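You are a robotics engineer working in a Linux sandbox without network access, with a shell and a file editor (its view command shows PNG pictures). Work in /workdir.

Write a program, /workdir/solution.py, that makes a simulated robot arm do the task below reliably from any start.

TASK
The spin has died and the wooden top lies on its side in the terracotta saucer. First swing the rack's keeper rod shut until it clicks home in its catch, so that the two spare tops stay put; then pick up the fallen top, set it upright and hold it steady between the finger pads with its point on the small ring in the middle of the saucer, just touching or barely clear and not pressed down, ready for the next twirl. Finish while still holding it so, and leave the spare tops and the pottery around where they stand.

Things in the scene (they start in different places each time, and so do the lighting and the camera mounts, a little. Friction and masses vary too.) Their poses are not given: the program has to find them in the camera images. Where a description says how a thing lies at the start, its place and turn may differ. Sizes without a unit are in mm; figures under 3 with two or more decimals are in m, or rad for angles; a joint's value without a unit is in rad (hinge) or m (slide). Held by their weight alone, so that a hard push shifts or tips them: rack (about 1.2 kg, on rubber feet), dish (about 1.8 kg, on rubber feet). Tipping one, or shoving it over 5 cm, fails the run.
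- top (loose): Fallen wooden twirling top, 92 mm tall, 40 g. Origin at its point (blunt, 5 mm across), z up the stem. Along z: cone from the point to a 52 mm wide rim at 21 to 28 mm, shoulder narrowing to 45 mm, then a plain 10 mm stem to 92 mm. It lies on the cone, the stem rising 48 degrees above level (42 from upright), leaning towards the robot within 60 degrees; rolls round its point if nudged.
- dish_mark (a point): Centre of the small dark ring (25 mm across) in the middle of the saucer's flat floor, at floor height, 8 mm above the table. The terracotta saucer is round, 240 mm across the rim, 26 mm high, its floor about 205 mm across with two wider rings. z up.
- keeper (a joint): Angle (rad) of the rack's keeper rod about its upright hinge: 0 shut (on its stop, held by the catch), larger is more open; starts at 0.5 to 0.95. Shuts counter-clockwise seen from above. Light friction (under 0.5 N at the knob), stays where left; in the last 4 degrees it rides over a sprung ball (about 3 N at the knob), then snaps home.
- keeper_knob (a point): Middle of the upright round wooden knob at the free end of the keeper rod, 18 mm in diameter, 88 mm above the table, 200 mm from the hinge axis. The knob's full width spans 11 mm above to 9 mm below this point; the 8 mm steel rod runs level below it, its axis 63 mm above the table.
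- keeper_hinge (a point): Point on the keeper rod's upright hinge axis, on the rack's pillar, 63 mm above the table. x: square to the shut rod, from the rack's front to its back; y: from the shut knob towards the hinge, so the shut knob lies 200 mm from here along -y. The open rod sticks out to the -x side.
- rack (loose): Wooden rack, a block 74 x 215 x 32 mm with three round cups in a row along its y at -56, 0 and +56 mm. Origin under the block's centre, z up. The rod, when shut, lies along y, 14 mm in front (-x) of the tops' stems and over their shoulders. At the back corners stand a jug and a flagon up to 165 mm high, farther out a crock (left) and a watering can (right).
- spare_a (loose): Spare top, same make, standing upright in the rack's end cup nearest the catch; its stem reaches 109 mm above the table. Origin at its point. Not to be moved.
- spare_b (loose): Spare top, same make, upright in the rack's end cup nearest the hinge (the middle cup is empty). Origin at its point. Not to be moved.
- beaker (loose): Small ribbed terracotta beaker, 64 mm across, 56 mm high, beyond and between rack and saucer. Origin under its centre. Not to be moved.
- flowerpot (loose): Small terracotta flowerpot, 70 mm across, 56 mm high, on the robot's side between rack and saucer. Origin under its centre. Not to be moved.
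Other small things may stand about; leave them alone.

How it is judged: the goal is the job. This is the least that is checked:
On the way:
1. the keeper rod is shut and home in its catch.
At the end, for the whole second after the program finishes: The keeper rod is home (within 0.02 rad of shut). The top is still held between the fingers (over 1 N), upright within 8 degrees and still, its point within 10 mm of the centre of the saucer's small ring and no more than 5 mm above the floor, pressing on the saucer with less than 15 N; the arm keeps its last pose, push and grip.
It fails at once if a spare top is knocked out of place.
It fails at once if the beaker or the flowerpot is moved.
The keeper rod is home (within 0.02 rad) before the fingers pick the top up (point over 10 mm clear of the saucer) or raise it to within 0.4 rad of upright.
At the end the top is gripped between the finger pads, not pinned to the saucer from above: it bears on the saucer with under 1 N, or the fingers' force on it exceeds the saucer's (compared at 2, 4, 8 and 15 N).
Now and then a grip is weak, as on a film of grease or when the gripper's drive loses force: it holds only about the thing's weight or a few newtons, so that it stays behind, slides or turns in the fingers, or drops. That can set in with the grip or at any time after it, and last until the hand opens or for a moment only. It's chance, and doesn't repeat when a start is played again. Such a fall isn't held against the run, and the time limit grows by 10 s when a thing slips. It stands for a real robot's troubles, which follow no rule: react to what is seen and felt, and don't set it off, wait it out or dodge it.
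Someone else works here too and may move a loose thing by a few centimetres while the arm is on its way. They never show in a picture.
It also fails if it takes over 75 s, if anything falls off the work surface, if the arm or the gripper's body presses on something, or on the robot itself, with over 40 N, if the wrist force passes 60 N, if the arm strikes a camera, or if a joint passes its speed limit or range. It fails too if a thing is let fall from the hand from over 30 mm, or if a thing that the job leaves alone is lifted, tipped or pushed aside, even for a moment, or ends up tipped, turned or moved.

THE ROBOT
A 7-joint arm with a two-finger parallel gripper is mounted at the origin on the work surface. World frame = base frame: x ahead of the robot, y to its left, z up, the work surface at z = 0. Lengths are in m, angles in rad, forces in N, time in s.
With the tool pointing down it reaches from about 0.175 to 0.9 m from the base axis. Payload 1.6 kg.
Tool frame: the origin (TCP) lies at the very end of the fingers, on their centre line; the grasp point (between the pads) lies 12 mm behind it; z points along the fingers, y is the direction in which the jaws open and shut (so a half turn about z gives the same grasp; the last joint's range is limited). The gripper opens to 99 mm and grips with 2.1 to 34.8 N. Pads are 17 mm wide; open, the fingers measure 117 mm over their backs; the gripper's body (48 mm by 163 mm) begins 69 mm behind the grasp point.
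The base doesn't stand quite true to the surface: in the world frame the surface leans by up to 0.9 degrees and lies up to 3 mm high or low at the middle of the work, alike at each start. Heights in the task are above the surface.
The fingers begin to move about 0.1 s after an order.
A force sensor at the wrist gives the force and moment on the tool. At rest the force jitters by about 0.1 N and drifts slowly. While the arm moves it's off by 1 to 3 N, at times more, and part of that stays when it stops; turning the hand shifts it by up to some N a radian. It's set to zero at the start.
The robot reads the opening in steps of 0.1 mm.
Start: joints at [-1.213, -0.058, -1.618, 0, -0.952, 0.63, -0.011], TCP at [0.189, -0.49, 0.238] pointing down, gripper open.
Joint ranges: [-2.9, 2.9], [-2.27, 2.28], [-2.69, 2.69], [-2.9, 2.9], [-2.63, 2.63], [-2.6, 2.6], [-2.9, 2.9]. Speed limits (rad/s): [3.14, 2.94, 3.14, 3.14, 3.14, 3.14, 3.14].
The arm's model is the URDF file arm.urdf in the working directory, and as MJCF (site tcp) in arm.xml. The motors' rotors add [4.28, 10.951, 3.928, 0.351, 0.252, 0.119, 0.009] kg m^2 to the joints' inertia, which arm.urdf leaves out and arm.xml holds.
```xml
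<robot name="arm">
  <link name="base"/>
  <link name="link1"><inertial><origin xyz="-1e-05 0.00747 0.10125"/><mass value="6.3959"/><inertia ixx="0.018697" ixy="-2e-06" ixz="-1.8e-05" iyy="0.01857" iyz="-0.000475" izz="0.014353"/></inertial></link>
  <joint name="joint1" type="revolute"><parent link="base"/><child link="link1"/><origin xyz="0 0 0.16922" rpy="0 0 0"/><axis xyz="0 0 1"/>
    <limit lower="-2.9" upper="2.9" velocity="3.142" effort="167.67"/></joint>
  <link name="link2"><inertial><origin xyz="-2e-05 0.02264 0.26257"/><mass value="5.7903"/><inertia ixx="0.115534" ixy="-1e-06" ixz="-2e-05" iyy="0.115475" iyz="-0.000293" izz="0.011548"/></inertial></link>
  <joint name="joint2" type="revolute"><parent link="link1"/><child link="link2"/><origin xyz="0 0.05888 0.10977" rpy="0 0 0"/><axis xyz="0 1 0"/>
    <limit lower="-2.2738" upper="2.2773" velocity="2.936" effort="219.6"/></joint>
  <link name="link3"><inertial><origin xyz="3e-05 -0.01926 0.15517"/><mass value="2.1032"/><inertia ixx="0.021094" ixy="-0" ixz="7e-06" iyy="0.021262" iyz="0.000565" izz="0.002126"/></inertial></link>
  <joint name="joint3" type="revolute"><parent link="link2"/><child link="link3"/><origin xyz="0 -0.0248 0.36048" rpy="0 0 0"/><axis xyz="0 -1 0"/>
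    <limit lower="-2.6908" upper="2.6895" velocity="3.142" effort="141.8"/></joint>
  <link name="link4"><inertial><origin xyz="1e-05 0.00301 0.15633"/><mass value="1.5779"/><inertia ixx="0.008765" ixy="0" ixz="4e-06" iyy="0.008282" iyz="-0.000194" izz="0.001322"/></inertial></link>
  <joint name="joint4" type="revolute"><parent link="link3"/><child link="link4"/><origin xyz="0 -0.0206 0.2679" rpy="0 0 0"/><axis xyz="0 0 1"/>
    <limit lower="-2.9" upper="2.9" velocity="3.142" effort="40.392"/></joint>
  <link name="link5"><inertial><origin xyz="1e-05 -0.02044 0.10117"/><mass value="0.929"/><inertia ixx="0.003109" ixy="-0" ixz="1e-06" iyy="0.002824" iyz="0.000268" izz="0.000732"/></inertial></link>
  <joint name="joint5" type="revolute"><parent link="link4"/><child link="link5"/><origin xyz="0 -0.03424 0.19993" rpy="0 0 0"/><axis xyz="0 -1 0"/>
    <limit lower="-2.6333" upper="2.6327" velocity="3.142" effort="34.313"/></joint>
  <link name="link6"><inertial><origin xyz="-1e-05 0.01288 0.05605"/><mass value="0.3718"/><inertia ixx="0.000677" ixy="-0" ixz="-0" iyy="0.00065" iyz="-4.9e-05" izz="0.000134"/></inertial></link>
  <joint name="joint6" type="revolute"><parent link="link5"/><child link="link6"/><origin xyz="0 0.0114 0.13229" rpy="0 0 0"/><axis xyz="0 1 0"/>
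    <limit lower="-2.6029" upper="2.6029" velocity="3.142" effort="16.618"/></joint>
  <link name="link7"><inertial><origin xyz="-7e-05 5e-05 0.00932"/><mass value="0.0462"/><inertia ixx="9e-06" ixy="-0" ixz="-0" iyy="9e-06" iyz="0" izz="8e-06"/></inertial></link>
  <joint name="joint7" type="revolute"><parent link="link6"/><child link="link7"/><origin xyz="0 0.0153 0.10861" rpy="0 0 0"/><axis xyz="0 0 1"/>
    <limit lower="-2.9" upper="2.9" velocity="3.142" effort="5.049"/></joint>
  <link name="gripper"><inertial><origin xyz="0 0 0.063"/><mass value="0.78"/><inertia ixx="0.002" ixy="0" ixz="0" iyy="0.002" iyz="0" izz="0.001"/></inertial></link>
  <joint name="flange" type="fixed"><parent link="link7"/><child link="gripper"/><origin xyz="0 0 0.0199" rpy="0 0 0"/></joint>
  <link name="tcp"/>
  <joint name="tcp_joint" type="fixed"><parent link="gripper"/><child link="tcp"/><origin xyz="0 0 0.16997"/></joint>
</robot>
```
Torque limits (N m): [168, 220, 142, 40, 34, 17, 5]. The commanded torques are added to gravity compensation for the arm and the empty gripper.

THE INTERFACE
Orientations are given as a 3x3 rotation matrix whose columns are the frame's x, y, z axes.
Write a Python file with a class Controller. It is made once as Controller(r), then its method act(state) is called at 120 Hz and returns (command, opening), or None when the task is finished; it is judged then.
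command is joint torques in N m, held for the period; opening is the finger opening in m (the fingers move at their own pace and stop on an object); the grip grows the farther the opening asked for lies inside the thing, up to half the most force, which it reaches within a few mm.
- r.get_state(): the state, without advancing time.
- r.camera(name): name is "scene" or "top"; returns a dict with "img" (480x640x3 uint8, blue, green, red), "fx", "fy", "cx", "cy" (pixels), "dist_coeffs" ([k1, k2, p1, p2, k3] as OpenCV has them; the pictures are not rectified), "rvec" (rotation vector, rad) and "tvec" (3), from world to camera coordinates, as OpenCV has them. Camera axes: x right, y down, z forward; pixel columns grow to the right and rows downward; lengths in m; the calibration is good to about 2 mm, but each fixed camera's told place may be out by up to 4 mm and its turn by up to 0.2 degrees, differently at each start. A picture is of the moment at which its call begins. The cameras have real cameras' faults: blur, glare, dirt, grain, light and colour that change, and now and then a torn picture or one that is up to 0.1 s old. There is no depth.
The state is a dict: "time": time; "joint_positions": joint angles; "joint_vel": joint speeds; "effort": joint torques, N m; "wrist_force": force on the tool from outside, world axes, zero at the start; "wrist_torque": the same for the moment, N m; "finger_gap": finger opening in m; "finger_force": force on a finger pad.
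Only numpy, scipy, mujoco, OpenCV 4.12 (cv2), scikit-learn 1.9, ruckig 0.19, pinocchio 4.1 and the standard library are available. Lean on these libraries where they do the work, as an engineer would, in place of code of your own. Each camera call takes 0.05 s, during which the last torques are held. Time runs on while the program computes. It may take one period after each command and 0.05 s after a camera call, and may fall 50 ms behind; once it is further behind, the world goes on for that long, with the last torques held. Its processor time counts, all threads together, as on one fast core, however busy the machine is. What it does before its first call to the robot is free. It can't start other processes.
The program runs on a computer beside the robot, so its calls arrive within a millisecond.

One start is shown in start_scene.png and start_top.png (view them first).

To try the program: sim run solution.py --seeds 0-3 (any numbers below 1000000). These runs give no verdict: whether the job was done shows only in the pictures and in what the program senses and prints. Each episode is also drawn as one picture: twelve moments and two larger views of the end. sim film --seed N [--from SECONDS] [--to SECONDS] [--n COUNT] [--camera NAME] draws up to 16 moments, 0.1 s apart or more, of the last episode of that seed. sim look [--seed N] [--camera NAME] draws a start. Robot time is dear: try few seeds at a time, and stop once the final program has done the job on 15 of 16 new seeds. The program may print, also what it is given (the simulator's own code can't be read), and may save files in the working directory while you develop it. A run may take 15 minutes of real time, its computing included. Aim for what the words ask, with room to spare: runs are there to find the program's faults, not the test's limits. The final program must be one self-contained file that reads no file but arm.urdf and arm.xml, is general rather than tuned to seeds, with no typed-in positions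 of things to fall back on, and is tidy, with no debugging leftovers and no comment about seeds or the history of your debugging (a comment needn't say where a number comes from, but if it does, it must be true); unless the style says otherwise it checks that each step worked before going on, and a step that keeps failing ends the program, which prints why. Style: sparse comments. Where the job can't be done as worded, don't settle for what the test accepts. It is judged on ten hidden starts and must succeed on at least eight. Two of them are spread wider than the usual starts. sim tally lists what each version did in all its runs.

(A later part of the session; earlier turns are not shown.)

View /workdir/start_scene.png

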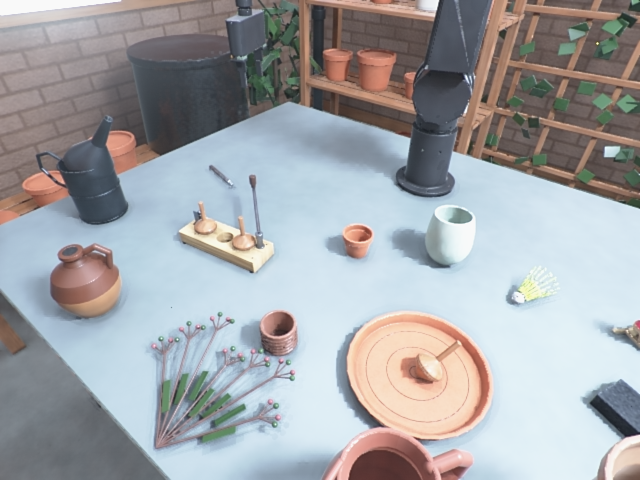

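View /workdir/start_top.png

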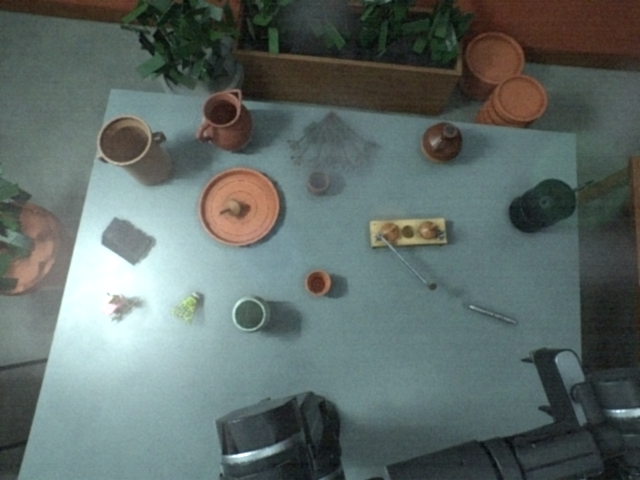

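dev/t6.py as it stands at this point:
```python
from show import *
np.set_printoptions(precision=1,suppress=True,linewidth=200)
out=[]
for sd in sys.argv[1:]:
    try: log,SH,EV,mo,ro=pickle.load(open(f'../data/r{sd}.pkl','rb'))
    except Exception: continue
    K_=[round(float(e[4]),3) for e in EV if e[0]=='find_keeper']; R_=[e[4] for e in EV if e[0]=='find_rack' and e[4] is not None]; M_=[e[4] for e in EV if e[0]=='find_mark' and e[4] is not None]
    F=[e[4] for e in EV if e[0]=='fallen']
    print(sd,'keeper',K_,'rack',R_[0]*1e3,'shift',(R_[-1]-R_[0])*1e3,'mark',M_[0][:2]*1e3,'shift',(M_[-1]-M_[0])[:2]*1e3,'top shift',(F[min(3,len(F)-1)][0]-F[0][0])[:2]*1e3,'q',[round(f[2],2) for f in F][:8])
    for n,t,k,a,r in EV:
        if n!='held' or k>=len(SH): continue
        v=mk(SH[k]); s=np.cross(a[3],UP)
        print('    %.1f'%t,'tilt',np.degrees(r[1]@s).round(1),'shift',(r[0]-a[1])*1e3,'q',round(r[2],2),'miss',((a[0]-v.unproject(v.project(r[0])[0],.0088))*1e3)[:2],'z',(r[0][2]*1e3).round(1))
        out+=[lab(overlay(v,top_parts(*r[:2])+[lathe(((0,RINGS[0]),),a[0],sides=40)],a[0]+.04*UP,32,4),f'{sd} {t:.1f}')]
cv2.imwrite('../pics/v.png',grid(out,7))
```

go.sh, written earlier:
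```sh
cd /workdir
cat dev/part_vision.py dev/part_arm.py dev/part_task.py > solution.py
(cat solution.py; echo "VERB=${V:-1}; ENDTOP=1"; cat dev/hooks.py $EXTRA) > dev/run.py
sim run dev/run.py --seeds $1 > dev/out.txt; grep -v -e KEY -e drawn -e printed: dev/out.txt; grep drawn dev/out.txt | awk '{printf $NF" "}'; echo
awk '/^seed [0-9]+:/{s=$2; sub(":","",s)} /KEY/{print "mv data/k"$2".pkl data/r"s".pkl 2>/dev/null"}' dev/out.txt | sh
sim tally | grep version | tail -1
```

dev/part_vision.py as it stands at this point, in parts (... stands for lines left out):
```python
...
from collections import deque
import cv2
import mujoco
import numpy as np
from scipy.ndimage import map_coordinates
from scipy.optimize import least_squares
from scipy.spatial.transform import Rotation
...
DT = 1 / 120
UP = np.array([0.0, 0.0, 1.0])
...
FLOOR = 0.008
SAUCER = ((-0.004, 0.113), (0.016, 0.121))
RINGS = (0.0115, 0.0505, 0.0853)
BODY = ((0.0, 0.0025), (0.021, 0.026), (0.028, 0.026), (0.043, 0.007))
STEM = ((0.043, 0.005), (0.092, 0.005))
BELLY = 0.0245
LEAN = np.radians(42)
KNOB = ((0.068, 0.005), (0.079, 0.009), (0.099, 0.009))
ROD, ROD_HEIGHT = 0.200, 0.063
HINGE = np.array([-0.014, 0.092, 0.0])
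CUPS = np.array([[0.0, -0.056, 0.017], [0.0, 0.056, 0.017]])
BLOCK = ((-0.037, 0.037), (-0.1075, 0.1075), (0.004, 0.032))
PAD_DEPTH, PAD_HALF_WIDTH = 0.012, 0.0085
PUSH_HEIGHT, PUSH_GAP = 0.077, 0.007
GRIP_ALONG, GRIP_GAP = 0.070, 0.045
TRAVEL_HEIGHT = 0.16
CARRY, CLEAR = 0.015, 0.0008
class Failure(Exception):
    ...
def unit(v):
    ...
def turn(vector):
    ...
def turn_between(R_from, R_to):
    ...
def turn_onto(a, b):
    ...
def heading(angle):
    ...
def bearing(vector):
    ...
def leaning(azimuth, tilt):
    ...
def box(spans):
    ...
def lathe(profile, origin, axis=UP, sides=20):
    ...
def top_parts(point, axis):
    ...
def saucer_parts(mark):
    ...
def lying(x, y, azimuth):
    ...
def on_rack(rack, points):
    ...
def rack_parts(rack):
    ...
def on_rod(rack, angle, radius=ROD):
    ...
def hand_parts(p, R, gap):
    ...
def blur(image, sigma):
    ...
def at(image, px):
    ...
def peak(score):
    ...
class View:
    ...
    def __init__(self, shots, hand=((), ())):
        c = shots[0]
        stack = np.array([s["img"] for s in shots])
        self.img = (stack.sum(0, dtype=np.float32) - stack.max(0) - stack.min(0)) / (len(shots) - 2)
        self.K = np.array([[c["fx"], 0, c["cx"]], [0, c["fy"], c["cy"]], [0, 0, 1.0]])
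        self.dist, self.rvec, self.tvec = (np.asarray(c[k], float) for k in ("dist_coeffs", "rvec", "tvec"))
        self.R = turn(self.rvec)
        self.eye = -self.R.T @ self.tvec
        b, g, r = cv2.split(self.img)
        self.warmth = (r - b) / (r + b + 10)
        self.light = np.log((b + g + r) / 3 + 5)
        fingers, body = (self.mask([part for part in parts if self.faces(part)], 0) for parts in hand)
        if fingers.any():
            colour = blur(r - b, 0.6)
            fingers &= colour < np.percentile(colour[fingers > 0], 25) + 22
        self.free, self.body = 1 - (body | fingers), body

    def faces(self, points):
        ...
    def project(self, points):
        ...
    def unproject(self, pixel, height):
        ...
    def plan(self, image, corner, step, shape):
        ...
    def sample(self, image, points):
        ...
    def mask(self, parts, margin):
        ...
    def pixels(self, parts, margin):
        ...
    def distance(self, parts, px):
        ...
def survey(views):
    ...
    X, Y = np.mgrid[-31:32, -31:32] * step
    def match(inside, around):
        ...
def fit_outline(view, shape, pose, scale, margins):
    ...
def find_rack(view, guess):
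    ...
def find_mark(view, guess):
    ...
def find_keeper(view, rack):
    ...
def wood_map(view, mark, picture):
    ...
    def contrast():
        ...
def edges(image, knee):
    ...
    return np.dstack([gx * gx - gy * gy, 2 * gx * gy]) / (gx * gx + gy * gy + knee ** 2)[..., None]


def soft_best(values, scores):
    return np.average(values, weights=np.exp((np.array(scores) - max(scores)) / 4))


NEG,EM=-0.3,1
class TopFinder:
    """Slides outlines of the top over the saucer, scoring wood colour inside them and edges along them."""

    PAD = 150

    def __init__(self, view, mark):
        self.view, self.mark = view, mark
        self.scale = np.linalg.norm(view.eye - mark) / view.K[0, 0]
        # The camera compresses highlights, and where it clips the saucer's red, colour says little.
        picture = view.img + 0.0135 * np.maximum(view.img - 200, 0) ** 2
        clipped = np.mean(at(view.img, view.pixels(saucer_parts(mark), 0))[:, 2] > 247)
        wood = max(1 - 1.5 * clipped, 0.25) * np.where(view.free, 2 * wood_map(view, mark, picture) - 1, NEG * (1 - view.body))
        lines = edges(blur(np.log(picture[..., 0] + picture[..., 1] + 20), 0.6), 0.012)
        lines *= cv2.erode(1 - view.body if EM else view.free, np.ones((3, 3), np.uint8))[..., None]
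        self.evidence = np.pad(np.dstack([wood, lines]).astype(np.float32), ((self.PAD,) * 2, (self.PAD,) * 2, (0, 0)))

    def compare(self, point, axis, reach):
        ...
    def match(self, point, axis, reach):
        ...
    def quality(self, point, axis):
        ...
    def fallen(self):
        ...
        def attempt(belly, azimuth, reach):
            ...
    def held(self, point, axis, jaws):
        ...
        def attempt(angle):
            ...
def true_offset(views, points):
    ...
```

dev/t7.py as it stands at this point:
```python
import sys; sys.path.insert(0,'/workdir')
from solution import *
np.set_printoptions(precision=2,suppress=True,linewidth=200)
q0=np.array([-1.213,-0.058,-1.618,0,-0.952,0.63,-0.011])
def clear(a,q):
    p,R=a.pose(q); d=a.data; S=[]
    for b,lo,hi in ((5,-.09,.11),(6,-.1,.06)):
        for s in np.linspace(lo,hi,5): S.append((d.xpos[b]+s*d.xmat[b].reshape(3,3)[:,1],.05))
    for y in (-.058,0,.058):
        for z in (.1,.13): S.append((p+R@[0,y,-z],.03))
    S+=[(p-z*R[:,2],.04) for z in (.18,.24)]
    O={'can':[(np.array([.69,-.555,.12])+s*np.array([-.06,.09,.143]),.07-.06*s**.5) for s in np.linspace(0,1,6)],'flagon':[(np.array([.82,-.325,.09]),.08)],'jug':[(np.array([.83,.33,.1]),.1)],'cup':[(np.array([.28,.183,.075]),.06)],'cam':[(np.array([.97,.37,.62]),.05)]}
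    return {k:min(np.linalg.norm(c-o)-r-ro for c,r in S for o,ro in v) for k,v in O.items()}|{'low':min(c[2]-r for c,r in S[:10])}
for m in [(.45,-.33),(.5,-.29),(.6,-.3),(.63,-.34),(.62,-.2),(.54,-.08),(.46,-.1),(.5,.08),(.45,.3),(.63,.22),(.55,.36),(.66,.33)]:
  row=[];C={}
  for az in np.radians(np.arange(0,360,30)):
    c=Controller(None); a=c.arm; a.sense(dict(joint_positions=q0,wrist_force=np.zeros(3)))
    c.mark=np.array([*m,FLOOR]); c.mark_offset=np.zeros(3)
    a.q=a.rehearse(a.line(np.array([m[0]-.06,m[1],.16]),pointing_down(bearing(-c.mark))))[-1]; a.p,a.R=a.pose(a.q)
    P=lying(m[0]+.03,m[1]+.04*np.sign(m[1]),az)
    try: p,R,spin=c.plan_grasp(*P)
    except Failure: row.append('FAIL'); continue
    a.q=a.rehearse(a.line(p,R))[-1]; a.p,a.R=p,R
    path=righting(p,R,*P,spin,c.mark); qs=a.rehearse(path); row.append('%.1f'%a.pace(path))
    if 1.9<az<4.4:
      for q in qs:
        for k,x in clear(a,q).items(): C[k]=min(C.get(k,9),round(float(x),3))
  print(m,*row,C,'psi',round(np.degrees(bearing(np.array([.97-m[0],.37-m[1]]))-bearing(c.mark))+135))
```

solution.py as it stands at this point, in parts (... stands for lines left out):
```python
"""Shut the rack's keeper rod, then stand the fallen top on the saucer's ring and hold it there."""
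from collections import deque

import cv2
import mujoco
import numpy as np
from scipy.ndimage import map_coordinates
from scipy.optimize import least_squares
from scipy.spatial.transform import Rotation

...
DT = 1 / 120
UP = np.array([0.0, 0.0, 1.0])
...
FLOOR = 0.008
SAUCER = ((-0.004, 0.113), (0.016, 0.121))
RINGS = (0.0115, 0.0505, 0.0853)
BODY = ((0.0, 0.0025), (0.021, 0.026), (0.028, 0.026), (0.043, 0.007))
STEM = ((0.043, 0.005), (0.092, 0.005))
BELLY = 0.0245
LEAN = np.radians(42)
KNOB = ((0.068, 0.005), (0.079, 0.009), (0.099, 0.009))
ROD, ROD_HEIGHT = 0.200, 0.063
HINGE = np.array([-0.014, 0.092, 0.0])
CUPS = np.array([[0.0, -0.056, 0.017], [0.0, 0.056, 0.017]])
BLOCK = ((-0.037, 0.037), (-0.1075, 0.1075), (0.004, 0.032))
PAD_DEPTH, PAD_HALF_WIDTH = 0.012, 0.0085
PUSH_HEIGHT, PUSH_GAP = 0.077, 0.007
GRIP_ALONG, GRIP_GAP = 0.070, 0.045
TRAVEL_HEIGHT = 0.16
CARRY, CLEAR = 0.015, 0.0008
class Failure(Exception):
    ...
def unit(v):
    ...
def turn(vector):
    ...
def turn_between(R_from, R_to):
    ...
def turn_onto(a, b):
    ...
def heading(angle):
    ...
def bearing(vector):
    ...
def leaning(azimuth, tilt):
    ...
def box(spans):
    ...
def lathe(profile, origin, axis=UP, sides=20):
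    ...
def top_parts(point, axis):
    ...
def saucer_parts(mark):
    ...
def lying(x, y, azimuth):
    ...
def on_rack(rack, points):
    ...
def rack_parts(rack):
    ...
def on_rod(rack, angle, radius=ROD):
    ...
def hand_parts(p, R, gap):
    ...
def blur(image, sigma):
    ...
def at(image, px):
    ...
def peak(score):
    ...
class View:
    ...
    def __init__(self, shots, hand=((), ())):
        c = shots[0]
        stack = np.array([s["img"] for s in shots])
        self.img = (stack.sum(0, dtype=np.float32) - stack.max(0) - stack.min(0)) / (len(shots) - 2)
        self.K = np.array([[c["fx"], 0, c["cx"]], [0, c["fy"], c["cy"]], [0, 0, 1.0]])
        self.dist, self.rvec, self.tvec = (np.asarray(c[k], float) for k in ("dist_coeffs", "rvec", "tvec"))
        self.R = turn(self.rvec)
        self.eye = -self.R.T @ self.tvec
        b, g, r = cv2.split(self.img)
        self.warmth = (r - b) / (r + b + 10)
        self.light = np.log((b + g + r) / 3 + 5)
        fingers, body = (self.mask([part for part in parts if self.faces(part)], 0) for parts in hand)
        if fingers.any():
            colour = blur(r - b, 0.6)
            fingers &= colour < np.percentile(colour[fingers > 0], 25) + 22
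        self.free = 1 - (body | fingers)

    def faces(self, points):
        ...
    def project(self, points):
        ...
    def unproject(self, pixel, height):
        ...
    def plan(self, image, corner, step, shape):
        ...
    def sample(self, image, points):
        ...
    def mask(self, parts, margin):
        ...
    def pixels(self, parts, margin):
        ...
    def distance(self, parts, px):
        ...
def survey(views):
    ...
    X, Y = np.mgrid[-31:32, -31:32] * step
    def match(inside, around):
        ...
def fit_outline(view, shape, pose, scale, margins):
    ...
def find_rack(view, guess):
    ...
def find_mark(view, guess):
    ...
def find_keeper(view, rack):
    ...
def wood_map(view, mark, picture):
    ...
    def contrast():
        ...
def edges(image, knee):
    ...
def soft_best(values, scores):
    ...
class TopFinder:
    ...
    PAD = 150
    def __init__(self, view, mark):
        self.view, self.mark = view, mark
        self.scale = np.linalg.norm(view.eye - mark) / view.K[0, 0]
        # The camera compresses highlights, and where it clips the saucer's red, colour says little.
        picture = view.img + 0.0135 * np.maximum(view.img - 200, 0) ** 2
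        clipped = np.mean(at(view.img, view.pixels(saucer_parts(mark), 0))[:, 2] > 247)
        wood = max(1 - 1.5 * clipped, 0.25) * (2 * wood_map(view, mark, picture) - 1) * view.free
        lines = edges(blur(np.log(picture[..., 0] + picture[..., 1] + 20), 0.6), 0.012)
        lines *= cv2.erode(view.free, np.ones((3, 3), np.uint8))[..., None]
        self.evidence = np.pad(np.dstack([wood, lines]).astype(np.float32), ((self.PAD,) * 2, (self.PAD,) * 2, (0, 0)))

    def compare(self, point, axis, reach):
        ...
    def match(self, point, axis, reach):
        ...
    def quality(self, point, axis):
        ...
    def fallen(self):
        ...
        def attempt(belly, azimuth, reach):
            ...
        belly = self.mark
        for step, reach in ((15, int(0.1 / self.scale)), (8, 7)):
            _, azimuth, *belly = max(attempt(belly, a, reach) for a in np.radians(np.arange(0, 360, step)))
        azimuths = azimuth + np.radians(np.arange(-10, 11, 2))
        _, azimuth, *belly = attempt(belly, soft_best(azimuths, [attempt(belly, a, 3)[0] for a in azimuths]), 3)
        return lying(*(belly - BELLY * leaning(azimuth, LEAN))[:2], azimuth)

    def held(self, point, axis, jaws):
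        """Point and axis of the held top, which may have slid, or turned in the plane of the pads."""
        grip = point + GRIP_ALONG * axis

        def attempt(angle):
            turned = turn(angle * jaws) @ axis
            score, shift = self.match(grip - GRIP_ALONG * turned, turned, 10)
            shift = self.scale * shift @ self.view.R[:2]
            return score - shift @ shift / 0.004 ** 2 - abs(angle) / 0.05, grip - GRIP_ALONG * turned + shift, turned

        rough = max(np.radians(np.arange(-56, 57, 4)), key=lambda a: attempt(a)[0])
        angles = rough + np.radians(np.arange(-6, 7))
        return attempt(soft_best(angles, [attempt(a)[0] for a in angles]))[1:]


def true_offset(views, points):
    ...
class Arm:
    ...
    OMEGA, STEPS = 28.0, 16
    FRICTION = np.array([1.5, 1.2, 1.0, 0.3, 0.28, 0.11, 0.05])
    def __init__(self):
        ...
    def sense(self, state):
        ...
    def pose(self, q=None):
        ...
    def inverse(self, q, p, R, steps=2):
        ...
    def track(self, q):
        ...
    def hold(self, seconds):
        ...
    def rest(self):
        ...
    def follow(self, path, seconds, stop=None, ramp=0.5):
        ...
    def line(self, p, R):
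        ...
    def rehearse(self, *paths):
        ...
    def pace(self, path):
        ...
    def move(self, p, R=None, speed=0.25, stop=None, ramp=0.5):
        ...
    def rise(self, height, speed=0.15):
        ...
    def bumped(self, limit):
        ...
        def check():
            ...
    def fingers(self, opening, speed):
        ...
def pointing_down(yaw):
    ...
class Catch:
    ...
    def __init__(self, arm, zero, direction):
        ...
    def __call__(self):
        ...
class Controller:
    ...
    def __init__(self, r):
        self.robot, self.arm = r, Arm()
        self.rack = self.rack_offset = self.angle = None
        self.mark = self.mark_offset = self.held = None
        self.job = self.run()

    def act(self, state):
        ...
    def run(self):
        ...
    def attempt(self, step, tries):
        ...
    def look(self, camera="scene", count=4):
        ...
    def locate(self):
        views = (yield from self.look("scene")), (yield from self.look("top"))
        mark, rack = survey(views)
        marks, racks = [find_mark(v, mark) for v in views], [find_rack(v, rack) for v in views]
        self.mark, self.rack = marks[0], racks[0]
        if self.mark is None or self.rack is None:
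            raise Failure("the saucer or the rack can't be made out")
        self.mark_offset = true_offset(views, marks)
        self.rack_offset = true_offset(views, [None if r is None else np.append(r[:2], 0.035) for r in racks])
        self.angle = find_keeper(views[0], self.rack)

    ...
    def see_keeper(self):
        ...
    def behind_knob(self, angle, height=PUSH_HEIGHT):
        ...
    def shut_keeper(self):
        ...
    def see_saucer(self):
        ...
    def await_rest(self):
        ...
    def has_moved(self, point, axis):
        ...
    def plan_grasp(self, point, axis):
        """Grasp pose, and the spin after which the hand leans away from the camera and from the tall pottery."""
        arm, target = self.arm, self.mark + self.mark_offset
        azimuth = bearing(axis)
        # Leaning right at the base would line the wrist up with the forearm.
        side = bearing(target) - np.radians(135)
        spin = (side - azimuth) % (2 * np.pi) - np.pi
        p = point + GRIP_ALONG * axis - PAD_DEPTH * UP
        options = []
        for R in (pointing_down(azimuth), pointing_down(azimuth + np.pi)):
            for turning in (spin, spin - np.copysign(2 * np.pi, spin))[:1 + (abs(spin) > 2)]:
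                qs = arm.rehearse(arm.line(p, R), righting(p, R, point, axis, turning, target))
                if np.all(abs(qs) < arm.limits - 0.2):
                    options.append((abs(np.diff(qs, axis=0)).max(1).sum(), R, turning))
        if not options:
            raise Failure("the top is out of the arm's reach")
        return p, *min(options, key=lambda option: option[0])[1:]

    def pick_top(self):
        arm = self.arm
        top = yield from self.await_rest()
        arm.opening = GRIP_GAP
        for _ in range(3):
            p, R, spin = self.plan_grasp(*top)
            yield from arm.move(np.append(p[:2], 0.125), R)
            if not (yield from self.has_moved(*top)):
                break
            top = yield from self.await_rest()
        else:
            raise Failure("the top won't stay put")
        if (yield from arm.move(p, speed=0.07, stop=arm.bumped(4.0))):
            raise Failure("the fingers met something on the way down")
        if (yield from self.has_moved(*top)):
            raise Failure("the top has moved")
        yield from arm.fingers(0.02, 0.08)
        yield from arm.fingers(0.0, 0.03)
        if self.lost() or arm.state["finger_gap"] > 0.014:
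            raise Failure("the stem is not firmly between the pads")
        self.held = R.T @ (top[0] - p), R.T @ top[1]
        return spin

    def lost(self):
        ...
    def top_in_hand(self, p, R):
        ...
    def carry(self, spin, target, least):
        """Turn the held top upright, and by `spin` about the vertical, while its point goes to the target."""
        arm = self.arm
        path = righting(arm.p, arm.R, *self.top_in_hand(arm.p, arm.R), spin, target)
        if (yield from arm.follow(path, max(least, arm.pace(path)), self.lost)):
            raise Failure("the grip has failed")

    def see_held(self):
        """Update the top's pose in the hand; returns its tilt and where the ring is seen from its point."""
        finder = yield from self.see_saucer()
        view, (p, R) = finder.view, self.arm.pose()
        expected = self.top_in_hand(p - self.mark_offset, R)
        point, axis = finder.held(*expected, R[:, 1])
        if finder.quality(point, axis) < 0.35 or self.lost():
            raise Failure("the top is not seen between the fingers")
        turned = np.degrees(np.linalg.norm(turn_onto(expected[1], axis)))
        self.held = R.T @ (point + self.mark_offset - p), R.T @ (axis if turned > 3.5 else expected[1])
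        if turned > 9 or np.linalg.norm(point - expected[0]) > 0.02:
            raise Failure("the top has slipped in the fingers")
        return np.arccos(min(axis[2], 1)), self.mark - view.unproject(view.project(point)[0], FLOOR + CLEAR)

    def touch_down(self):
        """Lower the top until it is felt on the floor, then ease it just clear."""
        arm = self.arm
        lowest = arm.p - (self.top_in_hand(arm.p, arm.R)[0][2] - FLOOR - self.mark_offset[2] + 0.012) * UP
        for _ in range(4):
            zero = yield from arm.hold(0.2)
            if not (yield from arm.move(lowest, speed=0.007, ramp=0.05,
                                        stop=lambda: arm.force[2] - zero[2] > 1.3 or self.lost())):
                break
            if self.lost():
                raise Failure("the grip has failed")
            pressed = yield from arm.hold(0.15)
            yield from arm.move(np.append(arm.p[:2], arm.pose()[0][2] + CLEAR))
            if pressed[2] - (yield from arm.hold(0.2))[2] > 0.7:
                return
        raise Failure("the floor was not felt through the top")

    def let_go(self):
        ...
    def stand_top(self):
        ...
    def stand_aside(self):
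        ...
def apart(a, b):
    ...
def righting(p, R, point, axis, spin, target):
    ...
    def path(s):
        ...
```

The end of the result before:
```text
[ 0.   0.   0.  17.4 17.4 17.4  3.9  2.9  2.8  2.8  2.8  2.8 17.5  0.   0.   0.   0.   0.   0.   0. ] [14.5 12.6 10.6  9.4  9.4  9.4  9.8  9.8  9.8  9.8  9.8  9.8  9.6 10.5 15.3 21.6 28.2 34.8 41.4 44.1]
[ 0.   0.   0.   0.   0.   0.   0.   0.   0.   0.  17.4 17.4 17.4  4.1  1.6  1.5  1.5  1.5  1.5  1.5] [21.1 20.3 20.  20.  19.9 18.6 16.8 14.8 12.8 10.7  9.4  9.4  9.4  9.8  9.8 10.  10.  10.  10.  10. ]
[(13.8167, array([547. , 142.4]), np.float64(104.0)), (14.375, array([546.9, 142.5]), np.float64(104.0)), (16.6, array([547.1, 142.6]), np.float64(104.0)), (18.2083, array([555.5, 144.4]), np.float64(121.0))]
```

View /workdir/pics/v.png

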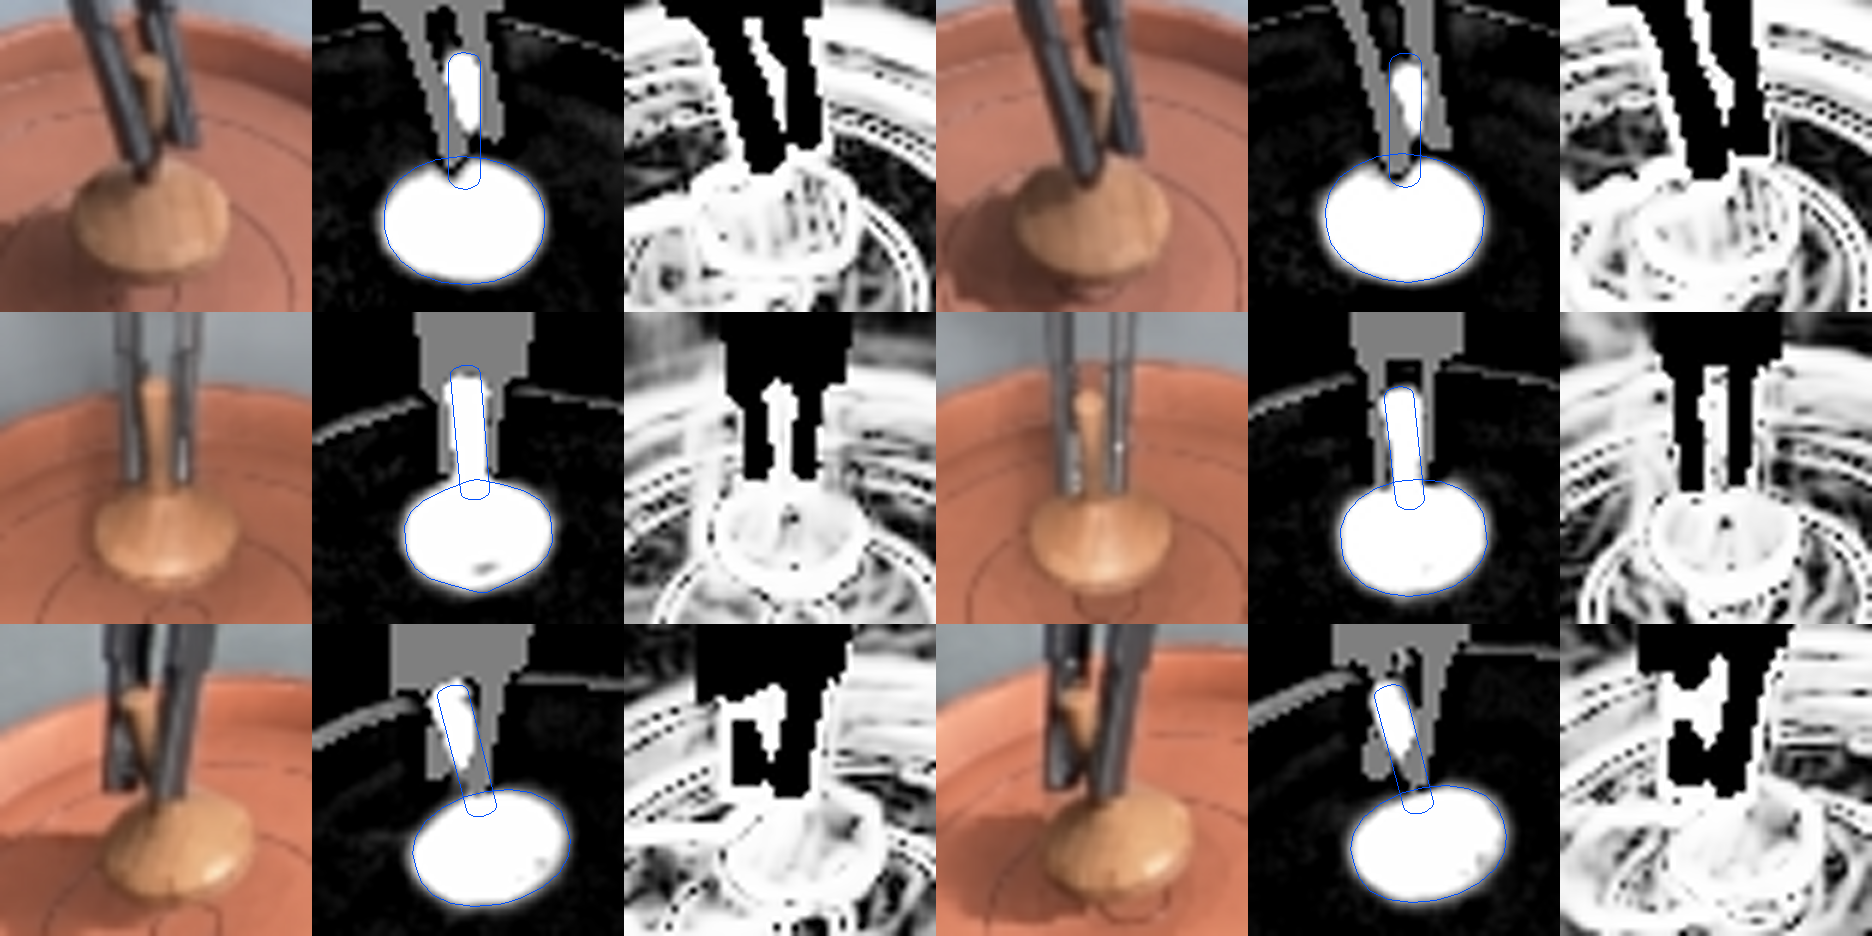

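```bash
cd /workdir; python3 - <<'E'
v=open('dev/part_vision.py').read()
v=v.replace("        self.free, self.body = 1 - (body | fingers), body\n","        self.free = 1 - (body | fingers)\n")
v=v.replace("np.where(view.free, 2 * wood_map(view, mark, picture) - 1, NEG * (1 - view.body))\n","(2 * wood_map(view, mark, picture) - 1) * view.free\n")
v=v.replace("1 - view.body if EM else view.free","view.free").replace("NEG,EM=-0.3,1\n","")
v=v.replace('''    def held(self, point, axis, jaws):
        """Point and axis of the held top, which may have slid, or turned in the plane of the pads."""
        grip = point + GRIP_ALONG * axis

''','''    def held(self, point, axis, jaws):
        """Point and axis of the held top, which may have slid, or turned in the plane of the pads."""
        grip = point + GRIP_ALONG * axis

''')
open('dev/part_vision.py','w').write(v)
t=open('dev/part_task.py').read()
a=t.index('        """Grasp pose, and the spin'); b=t.index('        spin = (side - azimuth)')
t=t[:a]+'''        """Grasp pose, and the spin after which the hand leans away from the camera and from the tall pottery."""
        arm, target = self.arm, self.mark + self.mark_offset
        azimuth, to_camera = bearing(axis), bearing(self.eye - target)
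        # Leaning right at the base would line the wrist up with the forearm, and leaning
        # right away from the camera would hide a turn of the top in the pads.
        side = bearing(target) - np.radians(135)
        side = max(side, to_camera - np.radians(125)) if target[1] > -0.04 else min(side, to_camera - np.radians(215))
'''+t[b:]
t=t.replace("        self.mark, self.rack = marks[0], racks[0]\n","        self.mark, self.rack, self.eye = marks[0], racks[0], views[0].eye\n").replace("        self.mark = self.mark_offset = self.held = None","        self.mark = self.mark_offset = self.eye = None\n        self.gripped = self.held = None")
t=t.replace("        self.held = R.T @ (top[0] - p), R.T @ top[1]\n","        self.gripped = self.held = R.T @ (top[0] - p), R.T @ top[1]\n")
a=t.index('    def see_held'); b=t.index('    def touch_down')
t=t[:a]+'''    def see_held(self):
        """Update the top's pose in the hand; returns its tilt and where the ring is seen from its point."""
        finder = yield from self.see_saucer()
        view, (p, R) = finder.view, self.arm.pose()
        p = p - self.mark_offset
        expected = p + R @ self.gripped[0], R @ self.gripped[1]
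        point, axis = finder.held(*expected, R[:, 1])
        if finder.quality(point, axis) < 0.35 or self.lost():
            raise Failure("the top is not seen between the fingers")
        self.held = R.T @ (point - p), R.T @ axis
        turned = np.degrees(np.linalg.norm(turn_onto(expected[1], axis)))
        if turned > 9 or np.linalg.norm(point - expected[0]) > 0.022:
            raise Failure("the top has slipped in the fingers")
        # Unless it has slipped, the angle at which the top lay is known better than the picture shows it.
        belief = 0.7 if turned > 3 else 0.0
        self.held = self.held[0], unit(belief * self.held[1] + (1 - belief) * self.gripped[1])
        return np.arccos(min(axis[2], 1)), self.mark - view.unproject(view.project(point)[0], FLOOR + CLEAR)

'''+t[b:]
open('dev/part_task.py','w').write(t)
s=open('dev/t7.py').read()
s=s.replace("c.mark_offset=np.zeros(3)","c.mark_offset=np.zeros(3); c.eye=np.array([.97,.37,.62])").replace("bearing(c.mark))+135)","bearing(-path(1)[1][:,2])))%360").replace("(.46,-.1),","(.46,-.1),(.6,-.12),(.55,-.05),(.62,-.03),(.62,.1),")
open('dev/t7.py','w').write(s)
E
cat dev/part_vision.py dev/part_arm.py dev/part_task.py > solution.py; python3 dev/t7.py
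```

```text
(0.45, -0.33) 3.0 2.4 2.3 2.3 2.4 3.0 3.6 4.3 6.5 5.3 4.3 3.5 {'can': 0.099, 'flagon': 0.185, 'jug': 0.578, 'cup': 0.39, 'cam': 0.692, 'low': 0.165} psi 225
(0.5, -0.29) 3.1 2.5 2.3 2.4 2.4 2.9 3.5 4.2 6.7 5.5 4.5 3.7 {'can': 0.085, 'flagon': 0.134, 'jug': 0.521, 'cup': 0.371, 'cam': 0.639, 'low': 0.165} psi 220
(0.6, -0.3) 3.1 2.6 2.5 2.5 2.5 2.8 3.4 4.0 6.5 5.4 4.5 3.7 {'can': 0.04, 'flagon': 0.04, 'jug': 0.493, 'cup': 0.424, 'cam': 0.594, 'low': 0.164} psi 223
(0.63, -0.34) 3.0 2.5 2.5 2.5 2.5 2.8 3.4 4.0 6.2 5.2 4.4 3.6 {'can': 0.001, 'flagon': 0.017, 'jug': 0.521, 'cup': 0.471, 'cam': 0.611, 'low': 0.164} psi 228
(0.62, -0.2) 3.5 2.9 2.6 2.6 2.6 2.7 3.3 3.9 4.6 6.0 5.0 4.1 {'can': 0.055, 'flagon': 0.046, 'jug': 0.392, 'cup': 0.355, 'cam': 0.516, 'low': 0.164} psi 215
(0.54, -0.08) 4.4 3.3 2.9 2.5 2.3 2.9 3.6 4.3 4.9 8.1 6.8 5.6 {'can': 0.182, 'flagon': 0.158, 'jug': 0.317, 'cup': 0.204, 'cam': 0.499, 'low': 0.167} psi 215
(0.46, -0.1) FAIL FAIL FAIL FAIL FAIL FAIL FAIL FAIL FAIL FAIL FAIL FAIL {} psi 211
(0.6, -0.12) 4.2 3.5 3.1 2.9 2.8 2.8 3.4 4.1 4.7 7.1 5.9 5.1 {'can': 0.127, 'flagon': 0.088, 'jug': 0.325, 'cup': 0.276, 'cam': 0.479, 'low': 0.164} psi 215
(0.55, -0.05) 4.6 3.3 2.7 2.3 2.2 3.0 3.7 4.3 4.9 9.0 7.4 6.0 {'can': 0.199, 'flagon': 0.166, 'jug': 0.286, 'cup': 0.188, 'cam': 0.479, 'low': 0.171} psi 215
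(0.62, -0.03) 3.1 2.4 1.7 1.0 1.0 1.2 1.7 2.3 3.0 3.7 4.7 3.9 {'can': 0.112, 'flagon': 0.124, 'jug': 0.235, 'cup': 0.283, 'cam': 0.411, 'low': 0.183} psi 125
(0.62, 0.1) 3.5 2.7 2.0 1.3 1.3 1.5 1.7 2.4 3.1 3.7 5.2 4.3 {'can': 0.216, 'flagon': 0.183, 'jug': 0.071, 'cup': 0.215, 'cam': 0.342, 'low': 0.174} psi 125
(0.5, 0.08) 3.7 2.9 2.2 1.6 1.3 1.4 1.9 2.5 3.2 3.9 5.5 4.6 {'can': 0.281, 'flagon': 0.278, 'jug': 0.181, 'cup': 0.107, 'cam': 0.445, 'low': 0.176} psi 125
(0.45, 0.3) 4.7 3.9 3.2 2.6 2.2 2.2 2.3 2.7 3.4 4.0 4.6 5.8 {'can': 0.453, 'flagon': 0.425, 'jug': 0.186, 'cup': 0.051, 'cam': 0.424, 'low': 0.165} psi 109
(0.63, 0.22) 3.8 3.0 2.4 2.0 1.9 2.0 2.1 2.7 3.3 4.0 5.7 4.7 {'can': 0.325, 'flagon': 0.268, 'jug': 0.018, 'cup': 0.2, 'cam': 0.306, 'low': 0.166} psi 125
(0.55, 0.36) 4.6 3.8 3.2 2.7 2.4 2.5 2.5 2.7 3.3 4.0 6.7 5.6 {'can': 0.458, 'flagon': 0.408, 'jug': 0.09, 'cup': 0.15, 'cam': 0.332, 'low': 0.164} psi 103
(0.66, 0.33) 4.3 3.5 3.0 2.5 2.5 2.5 2.5 2.8 3.4 4.1 6.1 5.1 {'can': 0.412, 'flagon': 0.342, 'jug': -0.014, 'cup': 0.23, 'cam': 0.263, 'low': 0.164} psi 116
```

```bash
cd /workdir; python3 - <<'E'
t=open('dev/part_task.py').read()
a=t.index('        # Leaning right at the base'); b=t.index('    def pick_top')
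t=t[:a]+'''        p = point + GRIP_ALONG * axis - PAD_DEPTH * UP
        # Leaning right at the base would line the wrist up with the forearm, and leaning
        # right away from the camera would hide a turn of the top in the pads.
        by_base = bearing(target) - np.radians(135)
        outer, inner = max(by_base, to_camera - np.radians(125)), min(by_base, to_camera - np.radians(215))
        for side in (outer, by_base) if target[1] > -0.04 else (inner, by_base, outer):
            short = (side - azimuth) % (2 * np.pi) - np.pi
            spins = [short] if abs(short) < 2 else [short, short - np.copysign(2 * np.pi, short)]
            options = []
            for R, spin in product((pointing_down(azimuth), pointing_down(azimuth + np.pi)), spins):
                qs = arm.rehearse(arm.line(p, R), righting(p, R, point, axis, spin, target))
                if np.all(abs(qs[arm.STEPS:]) < arm.limits - 0.3):
                    options.append((abs(np.diff(qs, axis=0)).max(1).sum(), R, spin))
            if options:
                return p, *min(options, key=lambda option: option[0])[1:]
        raise Failure("the top is out of the arm's reach")

'''+t[b:]
open('dev/part_task.py','w').write(t)
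v=open('dev/part_vision.py').read().replace("from collections import deque\n","from collections import deque\nfrom itertools import product\n"); open('dev/part_vision.py','w').write(v)
E
cat dev/part_vision.py dev/part_arm.py dev/part_task.py > solution.py; sed -i 's/(.46,-.1),/(.46,-.1),(.43,-.1),(.43,-.2),(.5,-.08),(.42,.1),/' dev/t7.py; python3 dev/t7.py
cat > dev/fault.py <<'E'

_B2=Controller
class Controller(_B2):
    """dev only: loosens the grip unseen (first carry), then drops the top (second carry)"""
    n=0; t0=None
    def carry(s,spin,target,least):
        if least>1: s.n+=1; s.t0=_T[0]
        yield from super().carry(spin,target,least)
    def act(s,st):
        loose=s.n==1 and 0.3<st['time']-s.t0<1.5
        drop=s.n==2 and 1.3<st['time']-s.t0<1.75
        if s.n==1 and 0.3<st['time']-s.t0<1.9 or drop: st=dict(st,finger_force=17.)
        c=super().act(st)
        if c and loose: return c[0],0.00993
        if c and drop: return c[0],0.016
        return c
E
EXTRA=dev/fault.py V=1 sh dev/go.sh 30,33 | grep -v find_keeper; cd dev; python3 t6.py 30 33
```

View /workdir/pics/v.png

```text
(0.45, -0.33) 3.0 2.4 2.3 2.3 2.4 3.0 3.6 4.3 6.5 5.3 4.3 3.5 {'can': 0.099, 'flagon': 0.185, 'jug': 0.578, 'cup': 0.39, 'cam': 0.692, 'low': 0.165} psi 225
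(0.5, -0.29) 3.1 2.5 2.3 2.4 2.4 2.9 3.5 4.2 6.7 5.5 4.5 3.7 {'can': 0.085, 'flagon': 0.134, 'jug': 0.521, 'cup': 0.371, 'cam': 0.639, 'low': 0.165} psi 220
(0.6, -0.3) 3.1 2.6 2.5 2.5 2.5 2.8 3.4 4.0 6.5 5.4 4.5 3.7 {'can': 0.04, 'flagon': 0.04, 'jug': 0.493, 'cup': 0.424, 'cam': 0.594, 'low': 0.164} psi 223
(0.63, -0.34) 3.0 2.5 2.5 2.5 2.5 2.8 3.4 4.0 6.2 5.2 4.4 3.6 {'can': 0.001, 'flagon': 0.017, 'jug': 0.521, 'cup': 0.471, 'cam': 0.611, 'low': 0.164} psi 228
(0.62, -0.2) 3.5 2.9 2.6 2.6 2.6 2.7 3.3 3.9 4.6 6.0 5.0 4.1 {'can': 0.055, 'flagon': 0.046, 'jug': 0.392, 'cup': 0.355, 'cam': 0.516, 'low': 0.164} psi 215
(0.54, -0.08) 3.4 2.9 2.3 2.2 2.3 2.9 3.6 4.3 4.9 6.3 5.2 4.2 {'can': 0.182, 'flagon': 0.158, 'jug': 0.317, 'cup': 0.204, 'cam': 0.499, 'low': 0.167} psi 190
(0.46, -0.1) 3.1 2.7 2.1 2.0 2.0 2.5 3.2 3.9 4.5 5.2 4.8 3.9 {'can': 0.223, 'flagon': 0.22, 'jug': 0.377, 'cup': 0.202, 'cam': 0.567, 'low': 0.166} psi 125
(0.43, -0.1) 3.1 2.4 1.7 1.2 1.0 1.2 1.9 2.6 3.3 4.0 4.8 3.9 {'can': 0.192, 'flagon': 0.248, 'jug': 0.398, 'cup': 0.206, 'cam': 0.574, 'low': 0.192} psi 125
(0.43, -0.2) 3.0 2.5 2.0 2.0 2.1 2.8 3.5 4.1 4.8 5.4 4.6 3.8 {'can': 0.187, 'flagon': 0.227, 'jug': 0.476, 'cup': 0.273, 'cam': 0.629, 'low': 0.166} psi 206
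(0.5, -0.08) 3.4 2.8 2.3 2.1 2.2 2.5 3.1 3.8 4.4 6.3 5.2 4.2 {'can': 0.204, 'flagon': 0.192, 'jug': 0.338, 'cup': 0.204, 'cam': 0.53, 'low': 0.166} psi 188
(0.42, 0.1) 4.0 3.1 2.4 1.9 1.6 1.7 2.0 2.7 3.4 4.0 5.9 4.9 {'can': 0.346, 'flagon': 0.354, 'jug': 0.246, 'cup': 0.035, 'cam': 0.512, 'low': 0.174} psi 125
(0.6, -0.12) 4.2 3.5 3.1 2.9 2.8 2.8 3.4 4.1 4.7 7.1 5.9 5.1 {'can': 0.127, 'flagon': 0.088, 'jug': 0.325, 'cup': 0.276, 'cam': 0.479, 'low': 0.164} psi 215
(0.55, -0.05) 3.5 2.9 2.4 2.3 2.3 3.0 3.7 4.3 4.9 6.4 5.3 4.3 {'can': 0.199, 'flagon': 0.166, 'jug': 0.286, 'cup': 0.188, 'cam': 0.481, 'low': 0.165} psi 185
(0.62, -0.03) 3.1 2.4 1.7 1.0 1.0 1.2 1.7 2.3 3.0 3.7 4.7 3.9 {'can': 0.112, 'flagon': 0.124, 'jug': 0.235, 'cup': 0.283, 'cam': 0.411, 'low': 0.183} psi 125
(0.62, 0.1) 3.5 2.7 2.0 1.3 1.3 1.5 1.7 2.4 3.1 3.7 5.2 4.3 {'can': 0.216, 'flagon': 0.183, 'jug': 0.071, 'cup': 0.215, 'cam': 0.342, 'low': 0.174} psi 125
(0.5, 0.08) 3.7 2.9 2.2 1.6 1.3 1.4 1.9 2.5 3.2 3.9 5.5 4.6 {'can': 0.281, 'flagon': 0.278, 'jug': 0.181, 'cup': 0.107, 'cam': 0.445, 'low': 0.176} psi 125
(0.45, 0.3) 4.7 3.9 3.2 2.6 2.2 2.2 2.3 2.7 3.4 4.0 4.6 5.8 {'can': 0.453, 'flagon': 0.425, 'jug': 0.186, 'cup': 0.051, 'cam': 0.424, 'low': 0.165} psi 109
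(0.63, 0.22) 3.8 3.0 2.4 2.0 1.9 2.0 2.1 2.7 3.3 4.0 5.7 4.7 {'can': 0.325, 'flagon': 0.268, 'jug': 0.018, 'cup': 0.2, 'cam': 0.306, 'low': 0.166} psi 125
(0.55, 0.36) 4.6 3.8 3.2 2.7 2.4 2.5 2.5 2.7 3.3 4.0 6.7 5.6 {'can': 0.458, 'flagon': 0.408, 'jug': 0.09, 'cup': 0.15, 'cam': 0.332, 'low': 0.164} psi 103
(0.66, 0.33) 4.3 3.5 3.0 2.5 2.5 2.5 2.5 2.8 3.4 4.1 6.1 5.1 {'can': 0.412, 'flagon': 0.342, 'jug': -0.014, 'cup': 0.23, 'cam': 0.263, 'low': 0.164} psi 116
seed 30: ran (54.44 s, 2.4 s of it while the program computed)
  peaks (forces smoothed over 0.04 s; joint_speed as a share of its limit): {'wrist_N': 3.54, 'joint_speed': 0.59}
       14.9 fallen [ 0.5734 -0.0485  0.0097] [-0.6674  0.0486  0.7431] 1.42
       15.4 fallen [ 0.5733 -0.0485  0.0097] [-0.6673  0.049   0.7431] 1.45
       16.8 fallen [ 0.5731 -0.0483  0.0097] [-0.6676  0.0459  0.7431] 1.46
       18.4 fallen [ 0.5737 -0.0481  0.0097] [-0.6679  0.0407  0.7431] 1.38
       23.7 held [ 0.5496 -0.0707  0.0291] [-0.284  -0.2063  0.9364] 1.47
    23.7 s: the top has slipped in the fingers; trying again.
       29.5 fallen [ 0.5498 -0.072   0.0097] [-0.5553 -0.3733  0.7431] 1.41
       30.1 fallen [ 0.5501 -0.0716  0.0097] [-0.5535 -0.3759  0.7431] 1.44
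       31.6 fallen [ 0.5497 -0.0709  0.0097] [-0.5481 -0.3838  0.7431] 1.47
       33.2 fallen [ 0.5502 -0.0721  0.0097] [-0.5599 -0.3664  0.7431] 1.42
    37.5 s: the grip has failed; trying again.
       40.0 fallen [ 0.5408 -0.0772  0.0097] [-0.3271  0.5837  0.7431] 1.48
       40.6 fallen [ 0.5407 -0.0774  0.0097] [-0.3251  0.5848  0.7431] 1.47
       42.3 fallen [ 0.5408 -0.0772  0.0097] [-0.3271  0.5837  0.7431] 1.5
       44.0 fallen [ 0.5411 -0.0778  0.0097] [-0.3419  0.5752  0.7431] 1.39
       48.6 held [ 0.5297 -0.0849  0.0267] [-0.0231 -0.0154  0.9996] 1.51
       52.8 held [ 0.5303 -0.0834  0.0121] [-0.024  -0.0152  0.9996] 1.45
    Done: the top leans 1.6 degrees, its point 3.1 mm from the ring's centre.
seed 33: ran (51.27 s, 2.39 s of it while the program computed)
  peaks (forces smoothed over 0.04 s; joint_speed as a share of its limit): {'wrist_N': 3.42, 'joint_speed': 0.58}
       13.6 fallen [0.5533 0.0809 0.0097] [-0.6546 -0.1386  0.7431] 1.15
       14.2 fallen [0.5533 0.081  0.0097] [-0.6546 -0.1388  0.7431] 1.15
       15.4 fallen [0.5532 0.0809 0.0097] [-0.6547 -0.138   0.7431] 1.14
       17.0 fallen [0.5532 0.0804 0.0097] [-0.656  -0.1317  0.7431] 1.07
       21.8 held [0.5406 0.1502 0.0318] [-0.0272 -0.4532  0.891 ] 1.16
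    21.8 s: the top has slipped in the fingers; trying again.
       26.9 fallen [0.5343 0.1443 0.0097] [ 0.0077 -0.6691  0.7431] 1.23
       27.5 fallen [0.5343 0.1443 0.0097] [ 0.0081 -0.6691  0.7431] 1.23
       29.7 fallen [0.5345 0.1441 0.0097] [ 0.0077 -0.6691  0.7431] 1.25
       31.4 fallen [0.5348 0.144  0.0097] [-0.0138 -0.669   0.7431] 1.2
    35.6 s: the grip has failed; trying again.
       37.8 fallen [0.5321 0.1042 0.0097] [-0.634   0.214   0.7431] 0.97
       38.4 fallen [0.5322 0.1044 0.0097] [-0.6348  0.2117  0.7431] 0.96
       39.7 fallen [0.5323 0.1043 0.0097] [-0.6344  0.2126  0.7431] 0.95
       41.4 fallen [0.5359 0.1075 0.0097] [-0.6508  0.1556  0.7431] 1.05
       45.8 held [0.5407 0.1173 0.0238] [-0.0008 -0.004   1.    ] 1.27
       49.6 held [0.5397 0.1201 0.0123] [-0.002  -0.0083  1.    ] 1.24
    Done: the top leans 0.5 degrees, its point 2.6 mm from the ring's centre.
2 run
/workdir/pics/film_50_30.png /workdir/pics/film_50_33.png 
version 10, dev/run.py: 2 runs, on seeds 30,33; peak wrist force 4 N, highest fall 9 mm, largest shift of a thing to be left alone 0 mm
30 keeper [0.883, 0.885, 0.883, 0.139, -0.005] rack [585.1 202.3  30.7] shift [ 0.6 -0.3 -0.2] mark [529.9 -83.5] shift [-0.1 -0. ] top shift [0.4 0.4] q [1.42, 1.45, 1.46, 1.38, 1.41, 1.44, 1.47, 1.42]
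    23.7 tilt 20.1 shift [19.5 12.7  6. ] q 1.47 miss [-4.6  2.1] z 29.1
    48.6 tilt 1.6 shift [-0.3 -1.3  3.6] q 1.51 miss [14.  14.9] z 26.7
    52.8 tilt 1.6 shift [-0.  -0.9  3.1] q 1.45 miss [2.1 2.3] z 12.1
33 keeper [0.693, 0.693, 0.694, 0.156, -0.0] rack [ 571.4 -217.  -116.3] shift [1.1 0.7 9.5] mark [539.3 119.6] shift [0.2 0.2] top shift [-0.1 -0.5] q [1.15, 1.15, 1.14, 1.07, 1.23, 1.23, 1.25, 1.2]
    21.8 tilt 26.0 shift [ 1.5 30.6  8.8] q 1.16 miss [ 15.4 -21.6] z 31.8
    45.8 tilt 0.2 shift [ 1.3 -2.4  0.8] q 1.27 miss [9.6 9. ] z 23.8
    49.6 tilt 0.5 shift [ 1.3 -1.7  0.6] q 1.24 miss [2.3 1.2] z 12.3
```

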